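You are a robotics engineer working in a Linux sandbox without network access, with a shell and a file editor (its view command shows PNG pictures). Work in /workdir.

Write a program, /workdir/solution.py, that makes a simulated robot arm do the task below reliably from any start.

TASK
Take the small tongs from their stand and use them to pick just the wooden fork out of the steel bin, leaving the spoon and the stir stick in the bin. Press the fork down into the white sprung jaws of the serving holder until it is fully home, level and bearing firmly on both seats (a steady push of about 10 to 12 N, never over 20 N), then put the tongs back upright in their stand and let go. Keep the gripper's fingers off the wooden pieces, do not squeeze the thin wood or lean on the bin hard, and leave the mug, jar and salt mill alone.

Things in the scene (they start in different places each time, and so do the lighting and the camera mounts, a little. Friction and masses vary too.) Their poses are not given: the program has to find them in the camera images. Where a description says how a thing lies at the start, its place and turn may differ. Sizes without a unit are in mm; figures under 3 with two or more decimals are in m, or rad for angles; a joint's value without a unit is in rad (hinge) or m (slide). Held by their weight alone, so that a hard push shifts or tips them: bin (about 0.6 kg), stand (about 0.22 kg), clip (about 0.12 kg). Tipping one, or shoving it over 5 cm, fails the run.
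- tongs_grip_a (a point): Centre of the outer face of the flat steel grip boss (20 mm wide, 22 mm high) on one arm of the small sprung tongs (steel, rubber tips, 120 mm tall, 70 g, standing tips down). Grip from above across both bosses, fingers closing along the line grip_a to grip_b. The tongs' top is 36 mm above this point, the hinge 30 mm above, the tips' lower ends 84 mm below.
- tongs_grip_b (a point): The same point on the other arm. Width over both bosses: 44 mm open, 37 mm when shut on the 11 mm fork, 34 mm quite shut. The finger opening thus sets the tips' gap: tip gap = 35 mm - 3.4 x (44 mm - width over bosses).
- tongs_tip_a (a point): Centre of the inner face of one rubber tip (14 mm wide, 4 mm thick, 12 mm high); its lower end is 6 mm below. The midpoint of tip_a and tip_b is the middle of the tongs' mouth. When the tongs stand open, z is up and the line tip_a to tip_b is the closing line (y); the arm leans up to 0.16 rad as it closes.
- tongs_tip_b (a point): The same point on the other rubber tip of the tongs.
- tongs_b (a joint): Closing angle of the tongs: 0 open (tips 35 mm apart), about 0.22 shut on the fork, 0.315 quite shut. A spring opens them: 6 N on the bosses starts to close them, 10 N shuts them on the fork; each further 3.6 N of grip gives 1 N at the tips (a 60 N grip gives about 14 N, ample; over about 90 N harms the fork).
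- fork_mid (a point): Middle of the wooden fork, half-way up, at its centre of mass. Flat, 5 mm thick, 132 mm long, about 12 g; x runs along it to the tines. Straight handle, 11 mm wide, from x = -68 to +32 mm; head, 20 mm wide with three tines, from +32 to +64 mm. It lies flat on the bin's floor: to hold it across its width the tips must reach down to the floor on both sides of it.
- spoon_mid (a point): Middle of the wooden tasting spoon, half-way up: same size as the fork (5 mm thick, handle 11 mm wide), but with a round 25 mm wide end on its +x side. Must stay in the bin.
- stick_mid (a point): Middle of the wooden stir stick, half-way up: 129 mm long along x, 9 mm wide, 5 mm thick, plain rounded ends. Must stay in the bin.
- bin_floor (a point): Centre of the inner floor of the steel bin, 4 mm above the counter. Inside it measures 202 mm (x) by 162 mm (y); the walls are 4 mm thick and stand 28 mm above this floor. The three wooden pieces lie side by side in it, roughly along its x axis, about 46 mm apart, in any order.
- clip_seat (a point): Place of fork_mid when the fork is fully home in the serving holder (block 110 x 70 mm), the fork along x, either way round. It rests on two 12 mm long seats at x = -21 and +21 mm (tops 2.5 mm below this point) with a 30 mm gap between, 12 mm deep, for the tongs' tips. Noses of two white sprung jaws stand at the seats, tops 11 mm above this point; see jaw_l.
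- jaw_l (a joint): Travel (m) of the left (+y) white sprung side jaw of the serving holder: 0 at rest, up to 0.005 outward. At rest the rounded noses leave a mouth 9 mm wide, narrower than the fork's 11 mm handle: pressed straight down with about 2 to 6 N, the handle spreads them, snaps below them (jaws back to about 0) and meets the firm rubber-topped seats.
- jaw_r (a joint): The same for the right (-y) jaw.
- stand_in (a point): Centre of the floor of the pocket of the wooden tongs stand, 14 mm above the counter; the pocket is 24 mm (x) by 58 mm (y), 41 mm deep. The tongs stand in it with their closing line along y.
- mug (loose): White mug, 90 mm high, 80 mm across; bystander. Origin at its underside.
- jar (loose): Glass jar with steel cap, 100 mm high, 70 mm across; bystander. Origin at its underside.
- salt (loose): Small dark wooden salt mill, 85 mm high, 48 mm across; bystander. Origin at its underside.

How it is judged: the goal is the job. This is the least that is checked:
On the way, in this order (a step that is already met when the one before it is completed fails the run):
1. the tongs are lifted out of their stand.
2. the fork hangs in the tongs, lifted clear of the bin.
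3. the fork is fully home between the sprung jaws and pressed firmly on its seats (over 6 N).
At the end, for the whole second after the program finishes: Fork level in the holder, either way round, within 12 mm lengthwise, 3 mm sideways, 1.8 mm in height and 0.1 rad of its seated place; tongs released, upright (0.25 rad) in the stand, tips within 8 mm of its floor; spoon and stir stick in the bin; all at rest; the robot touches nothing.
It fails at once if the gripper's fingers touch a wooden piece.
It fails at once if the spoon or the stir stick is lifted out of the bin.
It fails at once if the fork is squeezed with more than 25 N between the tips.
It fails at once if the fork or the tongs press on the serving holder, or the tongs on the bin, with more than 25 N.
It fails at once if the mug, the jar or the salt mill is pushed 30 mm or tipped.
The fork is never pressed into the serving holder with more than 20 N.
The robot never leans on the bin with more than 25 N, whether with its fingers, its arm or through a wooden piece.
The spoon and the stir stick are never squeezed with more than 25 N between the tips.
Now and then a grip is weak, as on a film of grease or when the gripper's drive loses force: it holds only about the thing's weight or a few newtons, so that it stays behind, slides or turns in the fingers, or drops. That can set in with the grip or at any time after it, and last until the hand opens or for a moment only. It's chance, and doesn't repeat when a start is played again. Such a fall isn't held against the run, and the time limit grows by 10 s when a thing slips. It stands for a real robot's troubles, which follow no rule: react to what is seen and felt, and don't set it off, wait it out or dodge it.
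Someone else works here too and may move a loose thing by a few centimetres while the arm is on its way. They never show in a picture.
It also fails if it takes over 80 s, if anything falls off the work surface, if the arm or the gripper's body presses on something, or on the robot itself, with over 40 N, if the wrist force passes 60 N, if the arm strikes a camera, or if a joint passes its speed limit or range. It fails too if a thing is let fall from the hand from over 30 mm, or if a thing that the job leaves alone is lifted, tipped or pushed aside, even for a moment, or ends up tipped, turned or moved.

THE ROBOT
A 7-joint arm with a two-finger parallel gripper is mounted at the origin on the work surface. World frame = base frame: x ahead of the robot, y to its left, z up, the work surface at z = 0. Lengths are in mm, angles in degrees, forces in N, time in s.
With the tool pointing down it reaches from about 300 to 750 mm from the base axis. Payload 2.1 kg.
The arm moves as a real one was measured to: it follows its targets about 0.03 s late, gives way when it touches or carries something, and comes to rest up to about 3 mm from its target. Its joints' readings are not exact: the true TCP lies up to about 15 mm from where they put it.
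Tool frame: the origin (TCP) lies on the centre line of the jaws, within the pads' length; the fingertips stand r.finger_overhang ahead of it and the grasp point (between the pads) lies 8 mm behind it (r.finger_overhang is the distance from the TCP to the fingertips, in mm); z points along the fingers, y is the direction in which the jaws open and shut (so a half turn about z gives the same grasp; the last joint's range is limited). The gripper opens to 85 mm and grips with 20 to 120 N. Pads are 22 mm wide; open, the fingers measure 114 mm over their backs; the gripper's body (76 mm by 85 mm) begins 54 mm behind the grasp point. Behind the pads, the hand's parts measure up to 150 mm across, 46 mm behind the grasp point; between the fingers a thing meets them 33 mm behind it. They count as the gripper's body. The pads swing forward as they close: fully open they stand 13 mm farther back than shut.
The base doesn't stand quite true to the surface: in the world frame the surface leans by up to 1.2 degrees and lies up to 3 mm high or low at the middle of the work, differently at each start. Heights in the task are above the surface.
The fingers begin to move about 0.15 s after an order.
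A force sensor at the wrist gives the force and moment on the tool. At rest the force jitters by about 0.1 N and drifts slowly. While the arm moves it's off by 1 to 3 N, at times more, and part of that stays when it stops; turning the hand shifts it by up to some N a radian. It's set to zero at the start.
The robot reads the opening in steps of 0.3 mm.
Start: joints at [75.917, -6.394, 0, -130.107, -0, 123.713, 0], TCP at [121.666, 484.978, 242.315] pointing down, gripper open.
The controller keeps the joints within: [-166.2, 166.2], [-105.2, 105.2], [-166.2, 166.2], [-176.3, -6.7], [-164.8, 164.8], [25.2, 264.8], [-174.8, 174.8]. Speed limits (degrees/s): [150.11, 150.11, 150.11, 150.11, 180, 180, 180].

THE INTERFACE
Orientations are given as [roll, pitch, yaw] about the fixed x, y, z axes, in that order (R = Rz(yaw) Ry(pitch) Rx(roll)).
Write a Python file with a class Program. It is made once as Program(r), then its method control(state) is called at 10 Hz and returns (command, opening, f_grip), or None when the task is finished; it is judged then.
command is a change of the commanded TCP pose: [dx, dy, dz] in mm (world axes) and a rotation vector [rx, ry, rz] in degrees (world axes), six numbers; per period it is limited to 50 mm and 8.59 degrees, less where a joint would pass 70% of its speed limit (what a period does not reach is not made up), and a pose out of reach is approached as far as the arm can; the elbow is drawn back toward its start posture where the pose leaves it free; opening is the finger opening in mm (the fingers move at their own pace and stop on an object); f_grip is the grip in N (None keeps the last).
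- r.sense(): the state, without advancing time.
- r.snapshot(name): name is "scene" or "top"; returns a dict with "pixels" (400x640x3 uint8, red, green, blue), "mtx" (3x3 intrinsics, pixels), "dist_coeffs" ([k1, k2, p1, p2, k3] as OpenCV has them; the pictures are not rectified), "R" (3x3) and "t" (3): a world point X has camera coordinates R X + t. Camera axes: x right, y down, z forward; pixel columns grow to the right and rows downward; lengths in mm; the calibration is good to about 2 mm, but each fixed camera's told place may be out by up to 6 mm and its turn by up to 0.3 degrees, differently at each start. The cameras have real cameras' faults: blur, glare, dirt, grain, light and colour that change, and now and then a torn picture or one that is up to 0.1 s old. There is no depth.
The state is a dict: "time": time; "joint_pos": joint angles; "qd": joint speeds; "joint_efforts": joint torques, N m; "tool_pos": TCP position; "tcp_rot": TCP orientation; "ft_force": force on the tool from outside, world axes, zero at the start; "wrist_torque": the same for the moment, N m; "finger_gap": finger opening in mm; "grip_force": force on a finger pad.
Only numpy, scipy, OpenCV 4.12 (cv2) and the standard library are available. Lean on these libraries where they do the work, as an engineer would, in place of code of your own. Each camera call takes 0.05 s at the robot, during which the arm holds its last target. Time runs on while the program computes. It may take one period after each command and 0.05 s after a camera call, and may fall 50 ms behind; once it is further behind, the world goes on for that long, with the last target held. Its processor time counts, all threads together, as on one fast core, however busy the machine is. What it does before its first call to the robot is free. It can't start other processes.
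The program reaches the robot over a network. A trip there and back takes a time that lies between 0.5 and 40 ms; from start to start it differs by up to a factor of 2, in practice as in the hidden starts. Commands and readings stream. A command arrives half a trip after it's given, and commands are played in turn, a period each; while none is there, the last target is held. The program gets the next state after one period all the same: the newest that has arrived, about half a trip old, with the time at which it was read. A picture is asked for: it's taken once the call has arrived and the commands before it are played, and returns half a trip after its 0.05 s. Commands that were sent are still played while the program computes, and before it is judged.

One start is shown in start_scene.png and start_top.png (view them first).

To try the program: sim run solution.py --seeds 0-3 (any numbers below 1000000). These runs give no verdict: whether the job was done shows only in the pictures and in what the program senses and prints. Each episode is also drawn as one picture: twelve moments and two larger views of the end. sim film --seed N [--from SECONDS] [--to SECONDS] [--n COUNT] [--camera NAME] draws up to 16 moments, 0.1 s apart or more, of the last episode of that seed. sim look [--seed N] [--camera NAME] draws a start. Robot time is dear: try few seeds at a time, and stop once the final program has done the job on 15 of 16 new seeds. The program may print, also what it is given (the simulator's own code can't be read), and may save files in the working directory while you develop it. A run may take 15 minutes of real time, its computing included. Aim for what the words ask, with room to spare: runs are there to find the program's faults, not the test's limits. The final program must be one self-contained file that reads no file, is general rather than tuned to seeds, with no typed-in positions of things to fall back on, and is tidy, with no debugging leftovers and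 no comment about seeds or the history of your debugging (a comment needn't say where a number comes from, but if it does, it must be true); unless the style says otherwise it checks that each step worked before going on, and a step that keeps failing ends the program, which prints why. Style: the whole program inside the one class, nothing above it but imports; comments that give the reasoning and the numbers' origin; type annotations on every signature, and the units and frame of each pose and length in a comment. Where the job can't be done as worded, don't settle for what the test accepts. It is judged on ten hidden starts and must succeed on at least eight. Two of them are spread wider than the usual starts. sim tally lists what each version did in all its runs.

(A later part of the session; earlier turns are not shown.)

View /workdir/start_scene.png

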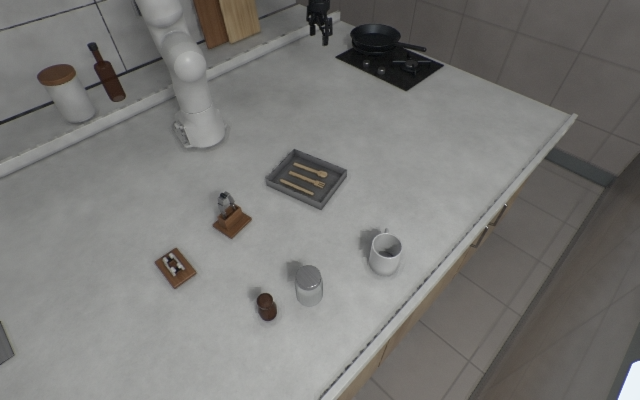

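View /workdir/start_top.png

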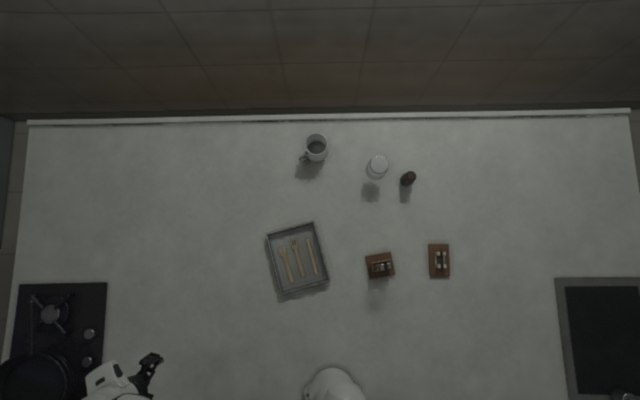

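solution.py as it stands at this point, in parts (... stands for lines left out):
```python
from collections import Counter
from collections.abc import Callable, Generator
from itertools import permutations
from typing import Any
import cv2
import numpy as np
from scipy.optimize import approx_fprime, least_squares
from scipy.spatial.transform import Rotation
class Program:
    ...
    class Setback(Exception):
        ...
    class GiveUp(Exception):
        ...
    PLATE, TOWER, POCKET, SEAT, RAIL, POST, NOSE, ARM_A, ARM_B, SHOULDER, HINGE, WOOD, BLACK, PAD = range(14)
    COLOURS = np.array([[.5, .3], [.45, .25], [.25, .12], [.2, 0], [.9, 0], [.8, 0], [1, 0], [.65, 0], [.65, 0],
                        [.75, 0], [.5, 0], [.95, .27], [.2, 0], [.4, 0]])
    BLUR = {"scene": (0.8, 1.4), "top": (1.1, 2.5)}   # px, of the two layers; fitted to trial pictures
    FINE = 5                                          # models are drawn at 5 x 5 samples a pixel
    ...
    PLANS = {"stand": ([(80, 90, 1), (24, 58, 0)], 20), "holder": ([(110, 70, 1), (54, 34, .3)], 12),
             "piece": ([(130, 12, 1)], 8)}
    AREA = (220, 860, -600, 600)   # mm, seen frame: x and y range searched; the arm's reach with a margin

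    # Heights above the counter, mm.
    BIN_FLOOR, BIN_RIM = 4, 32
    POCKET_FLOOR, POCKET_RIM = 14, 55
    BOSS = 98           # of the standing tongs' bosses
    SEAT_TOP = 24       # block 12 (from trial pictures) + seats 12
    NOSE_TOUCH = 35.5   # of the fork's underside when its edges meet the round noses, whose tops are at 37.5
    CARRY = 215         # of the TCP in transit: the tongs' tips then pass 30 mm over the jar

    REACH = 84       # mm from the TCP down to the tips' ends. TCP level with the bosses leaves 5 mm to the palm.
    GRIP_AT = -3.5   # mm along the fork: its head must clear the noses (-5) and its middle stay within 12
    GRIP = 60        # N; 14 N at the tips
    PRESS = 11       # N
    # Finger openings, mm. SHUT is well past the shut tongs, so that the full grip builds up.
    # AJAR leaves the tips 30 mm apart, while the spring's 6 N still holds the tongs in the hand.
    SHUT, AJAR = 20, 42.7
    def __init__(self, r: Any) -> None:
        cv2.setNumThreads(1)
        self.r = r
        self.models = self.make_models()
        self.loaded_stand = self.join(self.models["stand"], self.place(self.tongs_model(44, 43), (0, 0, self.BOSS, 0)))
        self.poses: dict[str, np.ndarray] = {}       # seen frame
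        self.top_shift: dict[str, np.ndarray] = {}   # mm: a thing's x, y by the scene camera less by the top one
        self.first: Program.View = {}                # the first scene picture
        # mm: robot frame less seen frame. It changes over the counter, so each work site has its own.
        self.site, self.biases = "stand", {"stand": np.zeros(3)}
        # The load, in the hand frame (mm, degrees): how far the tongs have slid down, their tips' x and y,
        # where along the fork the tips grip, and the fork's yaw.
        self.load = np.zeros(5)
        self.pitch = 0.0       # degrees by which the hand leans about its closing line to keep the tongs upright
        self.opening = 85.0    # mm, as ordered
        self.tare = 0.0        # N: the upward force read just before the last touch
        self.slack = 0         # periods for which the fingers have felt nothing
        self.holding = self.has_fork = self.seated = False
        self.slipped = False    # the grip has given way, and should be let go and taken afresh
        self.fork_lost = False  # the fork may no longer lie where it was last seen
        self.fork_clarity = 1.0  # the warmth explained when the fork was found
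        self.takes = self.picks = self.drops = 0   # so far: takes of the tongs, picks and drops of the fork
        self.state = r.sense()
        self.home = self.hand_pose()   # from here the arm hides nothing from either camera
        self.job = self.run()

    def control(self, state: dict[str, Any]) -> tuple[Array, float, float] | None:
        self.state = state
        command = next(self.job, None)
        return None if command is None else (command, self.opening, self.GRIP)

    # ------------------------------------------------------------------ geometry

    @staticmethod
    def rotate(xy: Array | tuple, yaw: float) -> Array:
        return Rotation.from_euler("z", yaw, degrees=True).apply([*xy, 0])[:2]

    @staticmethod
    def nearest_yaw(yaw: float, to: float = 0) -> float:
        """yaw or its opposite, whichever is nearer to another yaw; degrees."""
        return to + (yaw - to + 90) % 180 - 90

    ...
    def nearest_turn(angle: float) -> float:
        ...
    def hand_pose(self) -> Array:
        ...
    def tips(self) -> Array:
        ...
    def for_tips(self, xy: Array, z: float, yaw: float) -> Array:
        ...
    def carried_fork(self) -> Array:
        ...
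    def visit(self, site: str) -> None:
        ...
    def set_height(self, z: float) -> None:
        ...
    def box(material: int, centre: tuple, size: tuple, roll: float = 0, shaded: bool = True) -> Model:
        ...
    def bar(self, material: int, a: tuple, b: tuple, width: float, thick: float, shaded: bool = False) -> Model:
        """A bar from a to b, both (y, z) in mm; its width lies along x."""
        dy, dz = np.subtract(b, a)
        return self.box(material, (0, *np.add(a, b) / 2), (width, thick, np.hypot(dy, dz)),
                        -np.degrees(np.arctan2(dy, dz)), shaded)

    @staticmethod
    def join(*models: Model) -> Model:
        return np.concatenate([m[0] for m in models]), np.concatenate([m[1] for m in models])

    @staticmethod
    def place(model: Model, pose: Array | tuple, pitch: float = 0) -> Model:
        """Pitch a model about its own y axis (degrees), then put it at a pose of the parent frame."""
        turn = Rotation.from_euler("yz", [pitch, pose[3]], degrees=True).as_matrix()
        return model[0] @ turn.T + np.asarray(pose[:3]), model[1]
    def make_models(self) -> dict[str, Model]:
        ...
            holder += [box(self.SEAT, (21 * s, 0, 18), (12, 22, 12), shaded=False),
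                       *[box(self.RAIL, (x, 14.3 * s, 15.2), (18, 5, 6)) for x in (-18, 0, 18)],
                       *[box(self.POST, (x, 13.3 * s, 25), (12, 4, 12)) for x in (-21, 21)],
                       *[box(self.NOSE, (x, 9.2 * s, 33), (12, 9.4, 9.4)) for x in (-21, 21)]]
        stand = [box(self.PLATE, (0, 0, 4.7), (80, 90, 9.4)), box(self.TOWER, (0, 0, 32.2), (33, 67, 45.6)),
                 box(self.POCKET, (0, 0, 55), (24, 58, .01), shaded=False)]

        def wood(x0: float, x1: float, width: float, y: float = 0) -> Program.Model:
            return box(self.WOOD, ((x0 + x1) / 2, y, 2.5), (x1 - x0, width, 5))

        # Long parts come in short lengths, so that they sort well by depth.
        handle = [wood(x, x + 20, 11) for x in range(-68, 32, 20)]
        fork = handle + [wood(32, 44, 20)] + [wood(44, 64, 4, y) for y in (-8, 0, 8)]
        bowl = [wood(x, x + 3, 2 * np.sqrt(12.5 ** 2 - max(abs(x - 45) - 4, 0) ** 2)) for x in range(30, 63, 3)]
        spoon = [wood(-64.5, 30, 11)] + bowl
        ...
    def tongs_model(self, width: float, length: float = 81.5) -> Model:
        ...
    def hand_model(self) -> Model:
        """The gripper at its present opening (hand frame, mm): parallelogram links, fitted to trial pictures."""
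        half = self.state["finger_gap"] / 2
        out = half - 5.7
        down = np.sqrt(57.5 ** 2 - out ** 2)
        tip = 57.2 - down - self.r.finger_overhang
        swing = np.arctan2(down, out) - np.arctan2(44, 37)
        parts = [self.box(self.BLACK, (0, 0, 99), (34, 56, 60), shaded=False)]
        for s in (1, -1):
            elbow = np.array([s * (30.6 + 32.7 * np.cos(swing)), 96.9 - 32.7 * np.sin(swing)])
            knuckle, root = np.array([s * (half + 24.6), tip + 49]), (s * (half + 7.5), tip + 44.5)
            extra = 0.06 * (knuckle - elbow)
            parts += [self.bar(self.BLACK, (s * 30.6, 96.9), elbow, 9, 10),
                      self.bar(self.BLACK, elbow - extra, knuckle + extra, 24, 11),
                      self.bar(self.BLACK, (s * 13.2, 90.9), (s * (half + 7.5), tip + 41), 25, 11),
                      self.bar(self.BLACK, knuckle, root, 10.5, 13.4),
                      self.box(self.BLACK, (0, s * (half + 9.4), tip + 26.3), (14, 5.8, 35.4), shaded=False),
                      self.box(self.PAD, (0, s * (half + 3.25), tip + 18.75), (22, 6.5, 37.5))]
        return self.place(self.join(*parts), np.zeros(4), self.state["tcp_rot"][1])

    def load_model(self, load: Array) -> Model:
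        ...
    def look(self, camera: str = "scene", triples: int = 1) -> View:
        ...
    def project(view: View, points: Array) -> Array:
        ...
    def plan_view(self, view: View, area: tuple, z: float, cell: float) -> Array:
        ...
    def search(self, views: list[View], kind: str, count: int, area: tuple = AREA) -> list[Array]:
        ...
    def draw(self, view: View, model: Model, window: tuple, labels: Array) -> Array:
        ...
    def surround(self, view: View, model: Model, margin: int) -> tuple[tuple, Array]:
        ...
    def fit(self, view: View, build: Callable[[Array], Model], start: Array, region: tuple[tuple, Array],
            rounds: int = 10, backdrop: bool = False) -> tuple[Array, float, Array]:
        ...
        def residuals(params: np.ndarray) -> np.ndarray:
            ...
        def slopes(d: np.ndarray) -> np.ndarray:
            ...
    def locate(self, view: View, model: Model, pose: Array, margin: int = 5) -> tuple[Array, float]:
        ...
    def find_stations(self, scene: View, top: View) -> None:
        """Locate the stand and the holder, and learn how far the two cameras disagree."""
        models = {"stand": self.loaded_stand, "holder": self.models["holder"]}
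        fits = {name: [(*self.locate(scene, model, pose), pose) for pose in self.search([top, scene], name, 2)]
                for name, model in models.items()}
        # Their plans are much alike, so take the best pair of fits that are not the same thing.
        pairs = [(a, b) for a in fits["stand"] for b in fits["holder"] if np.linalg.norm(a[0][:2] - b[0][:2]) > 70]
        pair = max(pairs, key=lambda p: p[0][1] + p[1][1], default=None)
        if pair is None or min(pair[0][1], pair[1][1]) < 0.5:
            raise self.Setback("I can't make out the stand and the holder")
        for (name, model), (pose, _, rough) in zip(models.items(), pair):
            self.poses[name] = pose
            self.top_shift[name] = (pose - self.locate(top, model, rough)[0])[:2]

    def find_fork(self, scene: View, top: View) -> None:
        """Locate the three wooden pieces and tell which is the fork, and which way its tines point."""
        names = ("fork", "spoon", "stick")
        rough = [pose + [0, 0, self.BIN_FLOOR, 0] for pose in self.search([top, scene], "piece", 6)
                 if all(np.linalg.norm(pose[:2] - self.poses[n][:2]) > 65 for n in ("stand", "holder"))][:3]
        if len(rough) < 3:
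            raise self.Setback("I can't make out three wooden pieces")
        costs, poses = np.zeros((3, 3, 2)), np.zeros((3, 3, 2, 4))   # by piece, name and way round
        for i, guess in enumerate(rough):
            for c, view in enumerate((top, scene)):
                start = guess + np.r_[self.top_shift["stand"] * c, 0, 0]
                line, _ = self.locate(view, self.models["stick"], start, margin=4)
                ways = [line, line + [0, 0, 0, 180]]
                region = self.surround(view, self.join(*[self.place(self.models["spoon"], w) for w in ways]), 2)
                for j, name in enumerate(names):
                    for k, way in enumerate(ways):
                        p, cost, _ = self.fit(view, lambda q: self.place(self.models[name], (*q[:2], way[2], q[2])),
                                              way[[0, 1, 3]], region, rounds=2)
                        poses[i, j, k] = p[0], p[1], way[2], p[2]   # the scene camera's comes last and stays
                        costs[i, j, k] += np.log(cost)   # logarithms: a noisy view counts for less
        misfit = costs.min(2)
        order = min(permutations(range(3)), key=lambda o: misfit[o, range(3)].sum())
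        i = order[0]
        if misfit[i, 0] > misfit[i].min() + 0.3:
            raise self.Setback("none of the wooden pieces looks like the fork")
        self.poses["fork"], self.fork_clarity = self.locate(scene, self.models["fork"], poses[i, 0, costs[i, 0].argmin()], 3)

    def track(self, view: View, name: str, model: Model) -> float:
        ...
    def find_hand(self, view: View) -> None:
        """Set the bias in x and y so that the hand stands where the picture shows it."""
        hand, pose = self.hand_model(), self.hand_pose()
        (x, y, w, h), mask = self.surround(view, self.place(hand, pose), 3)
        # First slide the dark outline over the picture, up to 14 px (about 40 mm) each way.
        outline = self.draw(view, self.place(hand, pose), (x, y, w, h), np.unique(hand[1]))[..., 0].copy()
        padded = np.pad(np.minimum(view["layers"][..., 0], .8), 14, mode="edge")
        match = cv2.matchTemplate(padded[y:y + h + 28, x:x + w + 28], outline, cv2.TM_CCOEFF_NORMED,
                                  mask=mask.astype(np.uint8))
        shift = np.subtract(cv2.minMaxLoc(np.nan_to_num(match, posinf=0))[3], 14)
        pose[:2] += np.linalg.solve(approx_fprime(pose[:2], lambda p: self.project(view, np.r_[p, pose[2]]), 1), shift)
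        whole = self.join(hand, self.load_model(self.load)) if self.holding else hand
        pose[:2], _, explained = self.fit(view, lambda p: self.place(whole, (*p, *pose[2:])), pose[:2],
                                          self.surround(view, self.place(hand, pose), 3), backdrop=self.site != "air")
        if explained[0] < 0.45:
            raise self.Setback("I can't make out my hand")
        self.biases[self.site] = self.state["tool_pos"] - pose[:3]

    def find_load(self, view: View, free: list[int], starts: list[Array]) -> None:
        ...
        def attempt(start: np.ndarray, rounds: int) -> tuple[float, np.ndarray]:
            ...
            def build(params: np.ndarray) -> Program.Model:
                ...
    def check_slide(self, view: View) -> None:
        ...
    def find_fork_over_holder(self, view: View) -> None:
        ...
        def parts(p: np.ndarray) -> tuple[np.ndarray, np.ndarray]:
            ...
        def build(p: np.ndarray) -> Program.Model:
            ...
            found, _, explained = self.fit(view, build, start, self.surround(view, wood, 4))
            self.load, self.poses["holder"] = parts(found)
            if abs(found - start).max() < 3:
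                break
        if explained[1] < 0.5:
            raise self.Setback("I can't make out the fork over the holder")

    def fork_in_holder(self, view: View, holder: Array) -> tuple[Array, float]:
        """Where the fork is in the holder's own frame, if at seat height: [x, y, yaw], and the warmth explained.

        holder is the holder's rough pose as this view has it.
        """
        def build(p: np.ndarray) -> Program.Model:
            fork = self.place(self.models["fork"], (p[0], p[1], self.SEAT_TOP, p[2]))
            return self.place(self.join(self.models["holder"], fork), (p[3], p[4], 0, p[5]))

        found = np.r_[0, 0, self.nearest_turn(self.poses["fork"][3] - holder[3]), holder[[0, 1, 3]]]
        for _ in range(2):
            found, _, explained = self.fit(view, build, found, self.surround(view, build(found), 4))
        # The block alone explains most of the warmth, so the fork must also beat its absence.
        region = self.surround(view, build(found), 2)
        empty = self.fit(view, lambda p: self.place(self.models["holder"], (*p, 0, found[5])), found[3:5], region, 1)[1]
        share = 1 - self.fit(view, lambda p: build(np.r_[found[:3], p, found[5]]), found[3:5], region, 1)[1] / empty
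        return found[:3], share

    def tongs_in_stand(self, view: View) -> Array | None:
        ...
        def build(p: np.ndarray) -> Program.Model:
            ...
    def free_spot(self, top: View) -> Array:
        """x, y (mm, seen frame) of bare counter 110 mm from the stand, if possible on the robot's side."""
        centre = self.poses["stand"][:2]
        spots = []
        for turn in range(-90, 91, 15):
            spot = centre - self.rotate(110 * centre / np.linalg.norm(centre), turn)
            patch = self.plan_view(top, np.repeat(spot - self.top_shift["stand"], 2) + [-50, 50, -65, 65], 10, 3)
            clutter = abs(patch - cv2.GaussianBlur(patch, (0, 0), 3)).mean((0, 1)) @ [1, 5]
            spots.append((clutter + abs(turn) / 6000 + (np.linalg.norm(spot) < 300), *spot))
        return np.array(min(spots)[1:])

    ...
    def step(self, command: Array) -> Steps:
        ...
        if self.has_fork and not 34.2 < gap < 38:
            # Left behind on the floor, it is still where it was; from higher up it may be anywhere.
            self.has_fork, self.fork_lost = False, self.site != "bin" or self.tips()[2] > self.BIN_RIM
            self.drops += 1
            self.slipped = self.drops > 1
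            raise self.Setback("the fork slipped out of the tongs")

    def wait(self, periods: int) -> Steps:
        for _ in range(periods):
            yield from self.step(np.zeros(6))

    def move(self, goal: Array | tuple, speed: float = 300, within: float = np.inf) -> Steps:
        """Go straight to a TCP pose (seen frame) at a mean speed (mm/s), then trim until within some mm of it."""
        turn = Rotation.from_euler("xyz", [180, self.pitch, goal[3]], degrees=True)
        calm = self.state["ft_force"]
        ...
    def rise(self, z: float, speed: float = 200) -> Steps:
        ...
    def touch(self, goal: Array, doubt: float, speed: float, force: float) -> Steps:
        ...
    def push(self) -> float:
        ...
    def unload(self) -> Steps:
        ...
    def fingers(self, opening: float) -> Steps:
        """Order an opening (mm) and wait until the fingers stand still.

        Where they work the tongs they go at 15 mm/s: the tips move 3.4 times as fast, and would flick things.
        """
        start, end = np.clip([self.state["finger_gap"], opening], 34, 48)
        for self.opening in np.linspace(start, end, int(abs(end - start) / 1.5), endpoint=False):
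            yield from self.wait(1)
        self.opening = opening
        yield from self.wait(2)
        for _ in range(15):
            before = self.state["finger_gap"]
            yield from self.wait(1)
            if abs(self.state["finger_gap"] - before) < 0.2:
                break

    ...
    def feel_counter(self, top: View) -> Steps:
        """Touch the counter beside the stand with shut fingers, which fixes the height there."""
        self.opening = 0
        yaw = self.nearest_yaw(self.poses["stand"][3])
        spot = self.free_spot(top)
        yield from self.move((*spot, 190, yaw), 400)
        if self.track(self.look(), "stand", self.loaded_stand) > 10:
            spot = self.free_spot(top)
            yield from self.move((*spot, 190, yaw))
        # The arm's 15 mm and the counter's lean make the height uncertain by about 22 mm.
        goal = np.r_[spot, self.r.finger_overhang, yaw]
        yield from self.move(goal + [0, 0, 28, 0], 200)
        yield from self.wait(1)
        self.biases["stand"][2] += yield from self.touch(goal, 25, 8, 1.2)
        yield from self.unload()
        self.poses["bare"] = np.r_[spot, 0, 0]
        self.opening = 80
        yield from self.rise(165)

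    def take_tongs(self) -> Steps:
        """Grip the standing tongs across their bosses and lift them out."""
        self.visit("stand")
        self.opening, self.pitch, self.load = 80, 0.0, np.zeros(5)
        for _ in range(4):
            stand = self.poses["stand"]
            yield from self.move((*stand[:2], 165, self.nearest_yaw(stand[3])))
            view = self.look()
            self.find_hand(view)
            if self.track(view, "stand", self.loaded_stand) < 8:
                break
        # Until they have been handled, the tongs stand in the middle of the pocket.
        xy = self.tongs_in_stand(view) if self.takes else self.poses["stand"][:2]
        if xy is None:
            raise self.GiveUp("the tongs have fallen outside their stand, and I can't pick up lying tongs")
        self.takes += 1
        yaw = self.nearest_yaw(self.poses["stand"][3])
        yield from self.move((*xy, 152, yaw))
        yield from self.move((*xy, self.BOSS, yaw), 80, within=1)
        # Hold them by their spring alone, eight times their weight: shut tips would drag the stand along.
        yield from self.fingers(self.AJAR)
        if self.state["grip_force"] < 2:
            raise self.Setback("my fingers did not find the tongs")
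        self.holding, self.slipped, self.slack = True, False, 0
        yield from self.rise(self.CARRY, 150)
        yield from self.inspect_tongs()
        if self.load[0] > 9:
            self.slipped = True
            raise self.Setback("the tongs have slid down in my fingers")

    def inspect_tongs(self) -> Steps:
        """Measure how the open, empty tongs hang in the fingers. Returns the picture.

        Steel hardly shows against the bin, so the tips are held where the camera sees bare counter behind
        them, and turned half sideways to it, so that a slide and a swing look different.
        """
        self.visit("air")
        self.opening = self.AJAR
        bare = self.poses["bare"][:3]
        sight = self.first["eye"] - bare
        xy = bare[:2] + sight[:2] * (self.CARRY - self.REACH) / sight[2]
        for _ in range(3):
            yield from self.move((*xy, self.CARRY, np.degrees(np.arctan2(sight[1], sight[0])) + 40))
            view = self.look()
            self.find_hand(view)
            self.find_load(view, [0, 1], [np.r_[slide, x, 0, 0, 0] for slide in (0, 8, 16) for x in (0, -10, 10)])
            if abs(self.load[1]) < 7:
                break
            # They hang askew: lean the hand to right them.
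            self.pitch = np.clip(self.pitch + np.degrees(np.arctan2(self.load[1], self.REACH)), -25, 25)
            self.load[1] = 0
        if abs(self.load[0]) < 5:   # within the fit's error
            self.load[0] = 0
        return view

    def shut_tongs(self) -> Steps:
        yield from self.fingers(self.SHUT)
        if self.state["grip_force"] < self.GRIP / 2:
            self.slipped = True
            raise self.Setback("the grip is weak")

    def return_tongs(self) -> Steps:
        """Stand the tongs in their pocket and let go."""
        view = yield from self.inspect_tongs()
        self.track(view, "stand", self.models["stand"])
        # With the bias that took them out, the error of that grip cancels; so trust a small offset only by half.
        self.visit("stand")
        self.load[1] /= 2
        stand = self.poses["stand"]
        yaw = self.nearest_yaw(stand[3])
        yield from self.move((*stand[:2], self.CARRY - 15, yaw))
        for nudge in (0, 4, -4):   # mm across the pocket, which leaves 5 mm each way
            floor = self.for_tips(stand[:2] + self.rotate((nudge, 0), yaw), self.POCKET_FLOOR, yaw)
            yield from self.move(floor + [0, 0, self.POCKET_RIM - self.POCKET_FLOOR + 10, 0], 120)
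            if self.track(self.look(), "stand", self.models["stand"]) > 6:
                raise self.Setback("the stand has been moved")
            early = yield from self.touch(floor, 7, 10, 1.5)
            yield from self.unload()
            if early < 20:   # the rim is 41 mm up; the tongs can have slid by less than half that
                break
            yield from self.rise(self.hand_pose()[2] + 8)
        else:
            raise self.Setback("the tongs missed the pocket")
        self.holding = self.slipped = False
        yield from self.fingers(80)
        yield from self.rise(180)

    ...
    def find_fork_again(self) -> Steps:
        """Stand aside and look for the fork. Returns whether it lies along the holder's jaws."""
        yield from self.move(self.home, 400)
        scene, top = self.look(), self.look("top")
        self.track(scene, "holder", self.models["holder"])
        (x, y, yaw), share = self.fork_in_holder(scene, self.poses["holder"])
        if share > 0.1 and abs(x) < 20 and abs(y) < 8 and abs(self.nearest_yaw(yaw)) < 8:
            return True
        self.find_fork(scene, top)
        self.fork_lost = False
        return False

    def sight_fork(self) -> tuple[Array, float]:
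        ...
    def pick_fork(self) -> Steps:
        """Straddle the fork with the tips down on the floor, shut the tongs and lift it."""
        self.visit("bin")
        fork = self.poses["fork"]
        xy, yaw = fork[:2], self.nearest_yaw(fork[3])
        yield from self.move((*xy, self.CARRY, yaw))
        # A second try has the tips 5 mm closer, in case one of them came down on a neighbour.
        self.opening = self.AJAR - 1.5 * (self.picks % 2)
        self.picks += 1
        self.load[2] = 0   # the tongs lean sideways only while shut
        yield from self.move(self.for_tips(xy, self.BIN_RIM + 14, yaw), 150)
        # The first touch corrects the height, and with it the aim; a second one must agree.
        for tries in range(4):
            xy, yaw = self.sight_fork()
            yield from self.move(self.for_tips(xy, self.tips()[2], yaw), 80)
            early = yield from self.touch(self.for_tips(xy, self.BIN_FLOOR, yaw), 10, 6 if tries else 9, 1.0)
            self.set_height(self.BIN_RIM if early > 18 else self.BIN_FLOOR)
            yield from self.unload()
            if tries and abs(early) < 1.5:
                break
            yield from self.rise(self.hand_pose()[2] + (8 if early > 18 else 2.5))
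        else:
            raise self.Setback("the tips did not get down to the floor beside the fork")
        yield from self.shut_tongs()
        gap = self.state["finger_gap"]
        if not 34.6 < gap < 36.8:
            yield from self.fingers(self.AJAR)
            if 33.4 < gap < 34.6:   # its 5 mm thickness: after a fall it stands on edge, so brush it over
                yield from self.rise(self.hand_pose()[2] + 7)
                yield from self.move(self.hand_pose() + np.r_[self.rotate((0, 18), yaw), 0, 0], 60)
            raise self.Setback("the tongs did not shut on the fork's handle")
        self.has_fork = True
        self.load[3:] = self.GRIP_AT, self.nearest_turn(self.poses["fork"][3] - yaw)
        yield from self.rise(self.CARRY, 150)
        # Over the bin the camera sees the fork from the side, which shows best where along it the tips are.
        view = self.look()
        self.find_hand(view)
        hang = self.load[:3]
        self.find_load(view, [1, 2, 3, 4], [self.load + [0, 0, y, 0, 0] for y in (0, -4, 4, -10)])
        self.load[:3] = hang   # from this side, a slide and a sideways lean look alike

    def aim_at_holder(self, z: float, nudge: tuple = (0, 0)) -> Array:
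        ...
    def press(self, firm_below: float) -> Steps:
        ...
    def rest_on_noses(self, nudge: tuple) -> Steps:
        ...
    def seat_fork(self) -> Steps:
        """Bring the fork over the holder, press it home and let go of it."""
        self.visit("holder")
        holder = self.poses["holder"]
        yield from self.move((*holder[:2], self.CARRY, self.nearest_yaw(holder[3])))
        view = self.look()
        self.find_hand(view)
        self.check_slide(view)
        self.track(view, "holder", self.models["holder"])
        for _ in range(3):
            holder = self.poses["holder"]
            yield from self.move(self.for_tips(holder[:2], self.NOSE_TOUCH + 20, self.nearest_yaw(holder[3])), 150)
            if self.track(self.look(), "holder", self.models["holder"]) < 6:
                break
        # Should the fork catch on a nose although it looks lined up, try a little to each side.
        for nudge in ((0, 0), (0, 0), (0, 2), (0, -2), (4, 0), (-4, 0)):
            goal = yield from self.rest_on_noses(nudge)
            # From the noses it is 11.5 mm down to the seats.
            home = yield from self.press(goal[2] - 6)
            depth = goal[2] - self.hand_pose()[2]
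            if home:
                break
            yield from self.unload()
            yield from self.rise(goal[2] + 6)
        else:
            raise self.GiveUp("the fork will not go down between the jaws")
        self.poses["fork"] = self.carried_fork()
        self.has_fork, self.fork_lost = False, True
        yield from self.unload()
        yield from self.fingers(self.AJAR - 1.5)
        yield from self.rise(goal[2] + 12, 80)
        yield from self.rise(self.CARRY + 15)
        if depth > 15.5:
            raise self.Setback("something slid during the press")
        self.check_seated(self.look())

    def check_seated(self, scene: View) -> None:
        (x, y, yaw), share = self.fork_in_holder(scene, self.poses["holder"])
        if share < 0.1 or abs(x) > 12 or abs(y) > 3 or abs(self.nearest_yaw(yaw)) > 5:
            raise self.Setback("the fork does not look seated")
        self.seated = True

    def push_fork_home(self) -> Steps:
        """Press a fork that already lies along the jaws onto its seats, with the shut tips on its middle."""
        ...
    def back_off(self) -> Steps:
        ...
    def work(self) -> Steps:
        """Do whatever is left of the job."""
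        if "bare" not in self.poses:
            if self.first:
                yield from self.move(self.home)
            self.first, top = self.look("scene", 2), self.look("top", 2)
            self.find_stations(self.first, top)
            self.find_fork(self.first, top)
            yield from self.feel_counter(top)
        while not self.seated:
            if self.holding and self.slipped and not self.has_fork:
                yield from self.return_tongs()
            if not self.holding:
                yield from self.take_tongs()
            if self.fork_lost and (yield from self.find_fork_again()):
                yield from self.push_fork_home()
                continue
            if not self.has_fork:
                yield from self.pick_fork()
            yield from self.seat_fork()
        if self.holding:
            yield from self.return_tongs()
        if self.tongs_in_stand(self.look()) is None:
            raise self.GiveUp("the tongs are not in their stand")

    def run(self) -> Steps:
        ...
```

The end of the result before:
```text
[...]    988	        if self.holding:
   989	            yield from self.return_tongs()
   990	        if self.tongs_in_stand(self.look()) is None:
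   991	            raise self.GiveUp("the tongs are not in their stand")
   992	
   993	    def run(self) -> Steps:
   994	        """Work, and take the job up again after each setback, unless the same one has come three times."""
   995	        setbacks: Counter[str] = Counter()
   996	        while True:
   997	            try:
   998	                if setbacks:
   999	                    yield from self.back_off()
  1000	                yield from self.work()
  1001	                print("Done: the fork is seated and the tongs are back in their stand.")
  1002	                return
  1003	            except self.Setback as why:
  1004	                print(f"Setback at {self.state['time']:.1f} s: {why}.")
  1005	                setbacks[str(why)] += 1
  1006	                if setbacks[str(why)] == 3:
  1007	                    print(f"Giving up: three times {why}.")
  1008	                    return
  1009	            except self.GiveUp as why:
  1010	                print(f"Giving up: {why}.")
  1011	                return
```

```bash
cd /workdir && cat -n solution.py | sed -n '231,314p'; awk 'length>120{print FILENAME": "FNR}' solution.py; sim tally | tail -30
```

```text
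   231	    def load_model(self, load: Array) -> Model:
   232	        """What the hand carries (hand frame, mm); see __init__ for the parts of a load."""
   233	        slide, x, y, grip_at, twist = load
   234	        # Under load the fingers read 1.3 mm less than the width over the bosses.
   235	        faces, labels = self.tongs_model(min(self.state["finger_gap"] + 1.3, 44))
   236	        lean = Rotation.from_rotvec(np.array([y, -x, 0]) / self.REACH).as_matrix()
   237	        tongs = faces @ lean.T - [0, 0, slide], labels
   238	        if not self.has_fork:
   239	            return tongs
   240	        fork = self.place(self.models["fork"], (-grip_at, 0, 0, 0))
   241	        return self.join(tongs, self.place(fork, (x, y, -self.REACH - slide, twist)))
   242	
   243	    # ------------------------------------------------------------------ pictures
   244	
   245	    def look(self, camera: str = "scene", triples: int = 1) -> View:
   246	        """Brightness and warmth (red minus blue) relative to the counter around each pixel.
   247	
   248	        Warmth shows wood only: shadows, steel and the arm are grey.
   249	        """
   250	        shots = [self.r.snapshot(camera) for _ in range(3 * triples)]
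   251	        a, b, c = (np.array([shot["pixels"] for shot in shots[k::3]]) for k in range(3))
   252	        # The median of three drops a torn or stale picture; the mean of several such medians lowers the grain.
   253	        pixels = np.maximum(np.minimum(a, b), np.minimum(np.maximum(a, b), c)).mean(0, dtype=np.float32)
   254	        small = cv2.resize(pixels, None, fx=.25, fy=.25, interpolation=cv2.INTER_AREA)
   255	        small = cv2.medianBlur(small.round().astype(np.uint8), 35)   # 140 px: far wider than any of the things
   256	        counter = cv2.resize(cv2.GaussianBlur(small.astype(np.float32), (0, 0), 3), pixels.shape[1::-1])
   257	        view = dict(shots[0], camera=camera)
   258	        view["layers"] = cv2.transform(pixels / np.maximum(counter, 10), np.array([[.3, .59, .11], [1, 0, -1]]))
   259	        view["eye"] = -view["R"].T @ view["t"]   # mm, the camera's place
   260	        return view
   261	
   262	    @staticmethod
   263	    def project(view: View, points: Array) -> Array:
   264	        """Pixels [..., 2] of points [..., 3] (mm, seen frame)."""
   265	        pixels, _ = cv2.projectPoints(np.asarray(points, float).reshape(-1, 3), cv2.Rodrigues(view["R"])[0],
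   266	                                      view["t"], view["mtx"], view["dist_coeffs"])
   267	        return pixels.reshape(*np.shape(points)[:-1], 2)
   268	
   269	    def plan_view(self, view: View, area: tuple, z: float, cell: float) -> Array:
   270	        """The layers on the plane at height z over (x0, x1, y0, y1); rows run along y, columns along x; mm."""
   271	        xs, ys = np.arange(area[0], area[1], cell), np.arange(area[2], area[3], cell)
   272	        lens, turn = view["mtx"], view["R"]
   273	        to_camera = np.c_[turn[:, 0] * cell, turn[:, 1] * cell, turn @ [xs[0], ys[0], z] + view["t"]]
   274	        maps = cv2.initUndistortRectifyMap(lens, view["dist_coeffs"], np.linalg.inv(to_camera), np.eye(3),
   275	                                           (len(xs), len(ys)), cv2.CV_32FC1)
   276	        return cv2.remap(view["layers"], *maps, cv2.INTER_LINEAR, borderValue=(1, 0))
   277	
   278	    def search(self, views: list[View], kind: str, count: int, area: tuple = AREA) -> list[Array]:
   279	        """Rough poses (seen frame) of the best matches to a ground plan, best first."""
   280	        rectangles, z = self.PLANS[kind]
   281	        cell, half = 3, 26   # mm a cell, about a pixel; cells from a template's centre to its edge
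   282	        area = np.add(area, cell * half * np.array([-1, 1, -1, 1]))
   283	        warmths = [self.plan_view(view, area, z, cell)[..., 1].copy() for view in views]
   284	        x, y = np.meshgrid(*[cell * np.arange(-half, half + 1.)] * 2)
   285	        yaws = np.arange(-90, 90, 7.5 if kind == "piece" else 15)
   286	        scores = []
   287	        for yaw in np.radians(yaws):
   288	            along, across = abs(x * np.cos(yaw) + y * np.sin(yaw)), abs(y * np.cos(yaw) - x * np.sin(yaw))
   289	            template = np.zeros(x.shape, np.float32)
   290	            for length, width, warmth in rectangles:
   291	                template[(along < length / 2) & (across < width / 2)] = warmth
   292	            window = ((along < rectangles[0][0] / 2 + 12) & (across < rectangles[0][1] / 2 + 14)).astype(np.float32)
   293	            template = cv2.GaussianBlur(template, (0, 0), 1.3)
   294	            template = (template - np.average(template, weights=window)) * window
   295	            template, window = template / np.linalg.norm(template), window / window.sum()
   296	            total = 0
   297	            for n, image in enumerate(warmths):
   298	                match, mean, square = (cv2.matchTemplate(i, k, cv2.TM_CCORR) for i, k in (
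   299	                    (image, template), (image, window), (image ** 2, window)))
   300	                # Normalised correlation, with a floor under the contrast so that noise can't score.
   301	                score = match * np.sqrt(window.max() / (abs(square - mean ** 2) + .015 ** 2))
   302	                # The first view sets the position; the other may disagree with it by some 10 mm.
   303	                total = total + (cv2.dilate(score, np.ones((7, 7))) if n else score)
   304	            scores.append(total)
   305	        best, which = np.max(scores, 0), np.argmax(scores, 0)
   306	        poses = []
   307	        for _ in range(count):
   308	            row, col = np.unravel_index(best.argmax(), best.shape)
   309	            yaw = float(yaws[which[row, col]])
   310	            poses.append(np.array([area[0] + cell * (col + half), area[2] + cell * (row + half), 0, yaw]))
   311	            size = (rectangles[0][0] * 1.6 / cell, (rectangles[0][1] + 25) / cell)
   312	            cv2.fillConvexPoly(best, cv2.boxPoints(((int(col), int(row)), size, yaw)).astype(np.int32), -1)
   313	        return poses
   314	
solution.py: 448
versions 1-11: 45 runs
version 12, dev/f_nose.py: 1 runs, on seeds 32; peak wrist force 10 N, highest fall 3 mm
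version 13, dev/f_press.py: 1 runs, on seeds 33; peak wrist force 11 N, highest fall 2 mm
version 14, dev/f_moved.py: 1 runs, on seeds 34; peak wrist force 10 N, highest fall 3 mm
version 15, dev/f_drop.py: 1 runs, on seeds 35; peak wrist force 6 N, highest fall 54 mm
version 16, dev/f_lift.py: 1 runs, on seeds 36; peak wrist force 11 N, highest fall 52 mm
version 17, dev/grab.py: 48 runs, on seeds 100-147; peak wrist force 0 N, highest fall 0 mm
version 18, dev/dbg.py: 10 runs, on seeds 116,118,125,128,130,132,140,142,145-146; peak wrist force 19 N, highest fall 3 mm
version 19, dev/f_behind.py: 1 runs, on seeds 40; peak wrist force 11 N, highest fall 3 mm
version 20, dev/f_drop.py: 1 runs, on seeds 41; peak wrist force 10 N, highest fall 33 mm
version 21, dev/f_slide.py: 1 runs, on seeds 42; peak wrist force 10 N, highest fall 23 mm
version 22, dev/f_carry.py: 2 runs, on seeds 31,43; peak wrist force 16 N, highest fall 106 mm
version 23, dev/f_lift.py: 1 runs, on seeds 44; peak wrist force 10 N, highest fall 61 mm
The program as it stands hasn't run.
```

```bash
cd /workdir && cp solution.py dev/solution_before_tidy.py && cat > dev/tidy.py <<'EOF'
s = open('/workdir/solution.py').read()
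def rep(a, b, n=1):
    global s
    assert s.count(a) == n, (a, s.count(a))
    s = s.replace(a, b)

rep('''    CARRY = 215         # of the TCP in transit: the tongs' tips then pass 30 mm over the jar
''', '''    CARRY = 215         # of the TCP in transit: the tongs' tips then pass 30 mm over the jar
    HOVER = 165         # of the TCP over the standing tongs: the fingertips clear their top, at 134
''')
rep("yield from self.rise(165)", "yield from self.rise(self.HOVER)")
rep("(*stand[:2], 165, self", "(*stand[:2], self.HOVER, self")
rep("(*spot, 190, yaw)", "(*spot, self.HOVER + 25, yaw)", 2)
rep("        yield from self.move((*spot, self.HOVER + 25, yaw), 400)\n",
    "        yield from self.move((*spot, self.HOVER + 25, yaw), 400)   # extra room while the height is unknown\n")
rep("        yield from self.move((*xy, 152, yaw))\n",
    "        yield from self.move((*xy, self.HOVER - 13, yaw))   # line up just over their top, then go straight down\n")
rep("yield from self.rise(180)", "yield from self.rise(self.HOVER + 15)   # high enough to see the tongs under the hand")

rep('''        self.top_shift: dict[str, np.ndarray] = {}   # mm: a thing's x, y by the scene camera less by the top one
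''', '''        self.top_shift = np.zeros(2)                 # mm: the stand's x, y by the scene camera less by the top one
        self.bare: np.ndarray | None = None          # x, y (mm, seen frame) of bare counter beside the stand
''')
rep('''        for (name, model), (pose, _, rough) in zip(models.items(), pair):
            self.poses[name] = pose
            self.top_shift[name] = (pose - self.locate(top, model, rough)[0])[:2]
''', '''        (self.poses["stand"], _, rough), (self.poses["holder"], _, _) = pair
        self.top_shift = (self.poses["stand"] - self.locate(top, self.loaded_stand, rough)[0])[:2]
''')
rep('self.top_shift["stand"]', 'self.top_shift', 2)
rep('self.poses["bare"] = np.r_[spot, 0, 0]', 'self.bare = spot')
rep('''        bare = self.poses["bare"][:3]
        sight = self.first["eye"] - bare
        xy = bare[:2] + sight''', '''        sight = self.first["eye"] - np.r_[self.bare, 0]
        xy = self.bare + sight''')
rep('if "bare" not in self.poses:', 'if self.bare is None:')
rep('''        # mm: robot frame less seen frame. It changes over the counter, so each work site has its own.
''', '''        # mm: robot frame less seen frame. It changes over the counter, so each work site has its own:
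        # "stand", "bin", "holder", and "air", where the tongs are held up to be looked at.
''')
rep('''    def control(self, state: dict[str, Any]) -> tuple[Array, float, float] | None:
''', '''    def control(self, state: dict[str, Any]) -> tuple[Array, float, float] | None:
        """The job's next command (mm and degrees, world axes), opening (mm) and grip (N); None at its end."""
''')
rep('''    def rotate(xy: Array | tuple, yaw: float) -> Array:
''', '''    def rotate(xy: Array | tuple, yaw: float) -> Array:
        """An offset (mm) in a frame turned by yaw (degrees), as its parent frame has it."""
''')
rep('''    def join(*models: Model) -> Model:
''', '''    def join(*models: Model) -> Model:
        """Several models in the same frame as one."""
''')
rep('''y: float = 0) -> Program.Model:
            return box(self.WOOD''', '''y: float = 0) -> Program.Model:
            """A length of 5 mm wood from x0 to x1 (mm, the piece's own frame)."""
            return box(self.WOOD''')
rep('''        """The gripper at its present opening (hand frame, mm): parallelogram links, fitted to trial pictures."""
''', '''        """The gripper at its present opening (hand frame, mm).

        The parallelogram links are those of a Robotiq 2F-85; the parts' sizes are fitted to trial pictures.
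        """
''')
rep("# 140 px: far wider than any of the things", "# 140 px: the things fill under half of it")
rep('''        self.poses["fork"], self.fork_clarity = self.locate(scene, self.models["fork"], poses[i, 0, costs[i, 0].argmin()], 3)
''', '''        best = poses[i, 0, costs[i, 0].argmin()]
        self.poses["fork"], self.fork_clarity = self.locate(scene, self.models["fork"], best, 3)
''')
rep('''        pose[:2], _, explained = self.fit(view, lambda p: self.place(whole''', '''        # No backdrop in the air beside the stand: the first picture has the standing tongs there.
        pose[:2], _, explained = self.fit(view, lambda p: self.place(whole''')
rep('''    def fork_in_holder(self, view: View, holder: Array) -> tuple[Array, float]:
        """Where the fork is in the holder's own frame, if at seat height: [x, y, yaw], and the warmth explained.

        holder is the holder's rough pose as this view has it.
        """
''', '''    def fork_in_holder(self, view: View) -> tuple[Array, float]:
        """The fork's [x, y, yaw] (mm, degrees) in the holder's own frame, supposing it to be at seat height.

        Also returns the share by which the fork lowers the fit's cost, compared with an empty holder.
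        """
        holder = self.poses["holder"]

''')
rep("            found, _, explained = self.fit(view, build, found, self.surround(view, build(found), 4))",
    "            found = self.fit(view, build, found, self.surround(view, build(found), 4))[0]")
rep('self.fork_in_holder(scene, self.poses["holder"])', 'self.fork_in_holder(scene)', 2)
rep('''    def wait(self, periods: int) -> Steps:
''', '''    def wait(self, periods: int) -> Steps:
        """Hold still."""
''')
rep('''        for self.opening in np.linspace(start, end, int(abs(end - start) / 1.5), endpoint=False):
''', '''        for between in np.linspace(start, end, int(abs(end - start) / 1.5), endpoint=False):
            self.opening = between
''')
rep("        # Hold them by their spring alone, eight times their weight: shut tips would drag the stand along.\n",
    "        # Hold them by their spring alone (6 N, for a weight of 0.7 N): shut tips would drag the stand along.\n")
rep('''    def shut_tongs(self) -> Steps:
''', '''    def shut_tongs(self) -> Steps:
        """Squeeze the tongs with the full grip."""
''')
rep("        if not 34.6 < gap < 36.8:\n", "        if not 34.6 < gap < 36.8:   # 35.5 mm on the handle; each mm more is 3.4 mm more between the tips\n")
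rep('''        if depth > 15.5:
''', '''        if depth > 15.5:   # 4 mm more than the way from the noses to the seats
''')
rep('''            raise self.GiveUp("the fork will not go down between the jaws")
''', '''            raise self.GiveUp("the fork will not go down between the jaws")
        print(f"Pressed with {self.push():.1f} N, {depth:.1f} mm below the first touch on the noses.")
''')
rep('''    def check_seated(self, scene: View) -> None:
''', '''    def check_seated(self, scene: View) -> None:
        """The fork must be seen in the holder, within the task's 12 mm lengthwise, 3 mm sideways and 0.1 rad."""
''')
open('/workdir/solution.py','w').write(s)
EOF
python3 dev/tidy.py && awk 'length>120{print FILENAME": "FNR}' solution.py; python3 -m pyflakes solution.py 2>/dev/null; python3 - <<'EOF'
import ast
t=ast.parse(open('/workdir/solution.py').read())
print([type(n).__name__ for n in t.body])
for n in ast.walk(t):
    if isinstance(n,ast.FunctionDef):
        if n.returns is None or any(a.annotation is None and a.arg!='self' for a in n.args.args): print('ann',n.name)
        if not ast.get_docstring(n): print('nodoc',n.name,n.lineno)
EOF
```

```text
['ImportFrom', 'ImportFrom', 'ImportFrom', 'ImportFrom', 'Import', 'Import', 'ImportFrom', 'ImportFrom', 'ClassDef']
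nodoc __init__ 67
nodoc residuals 375
nodoc slopes 389
nodoc attempt 497
nodoc parts 522
nodoc build 525
nodoc build 548
nodoc build 566
nodoc build 500
```

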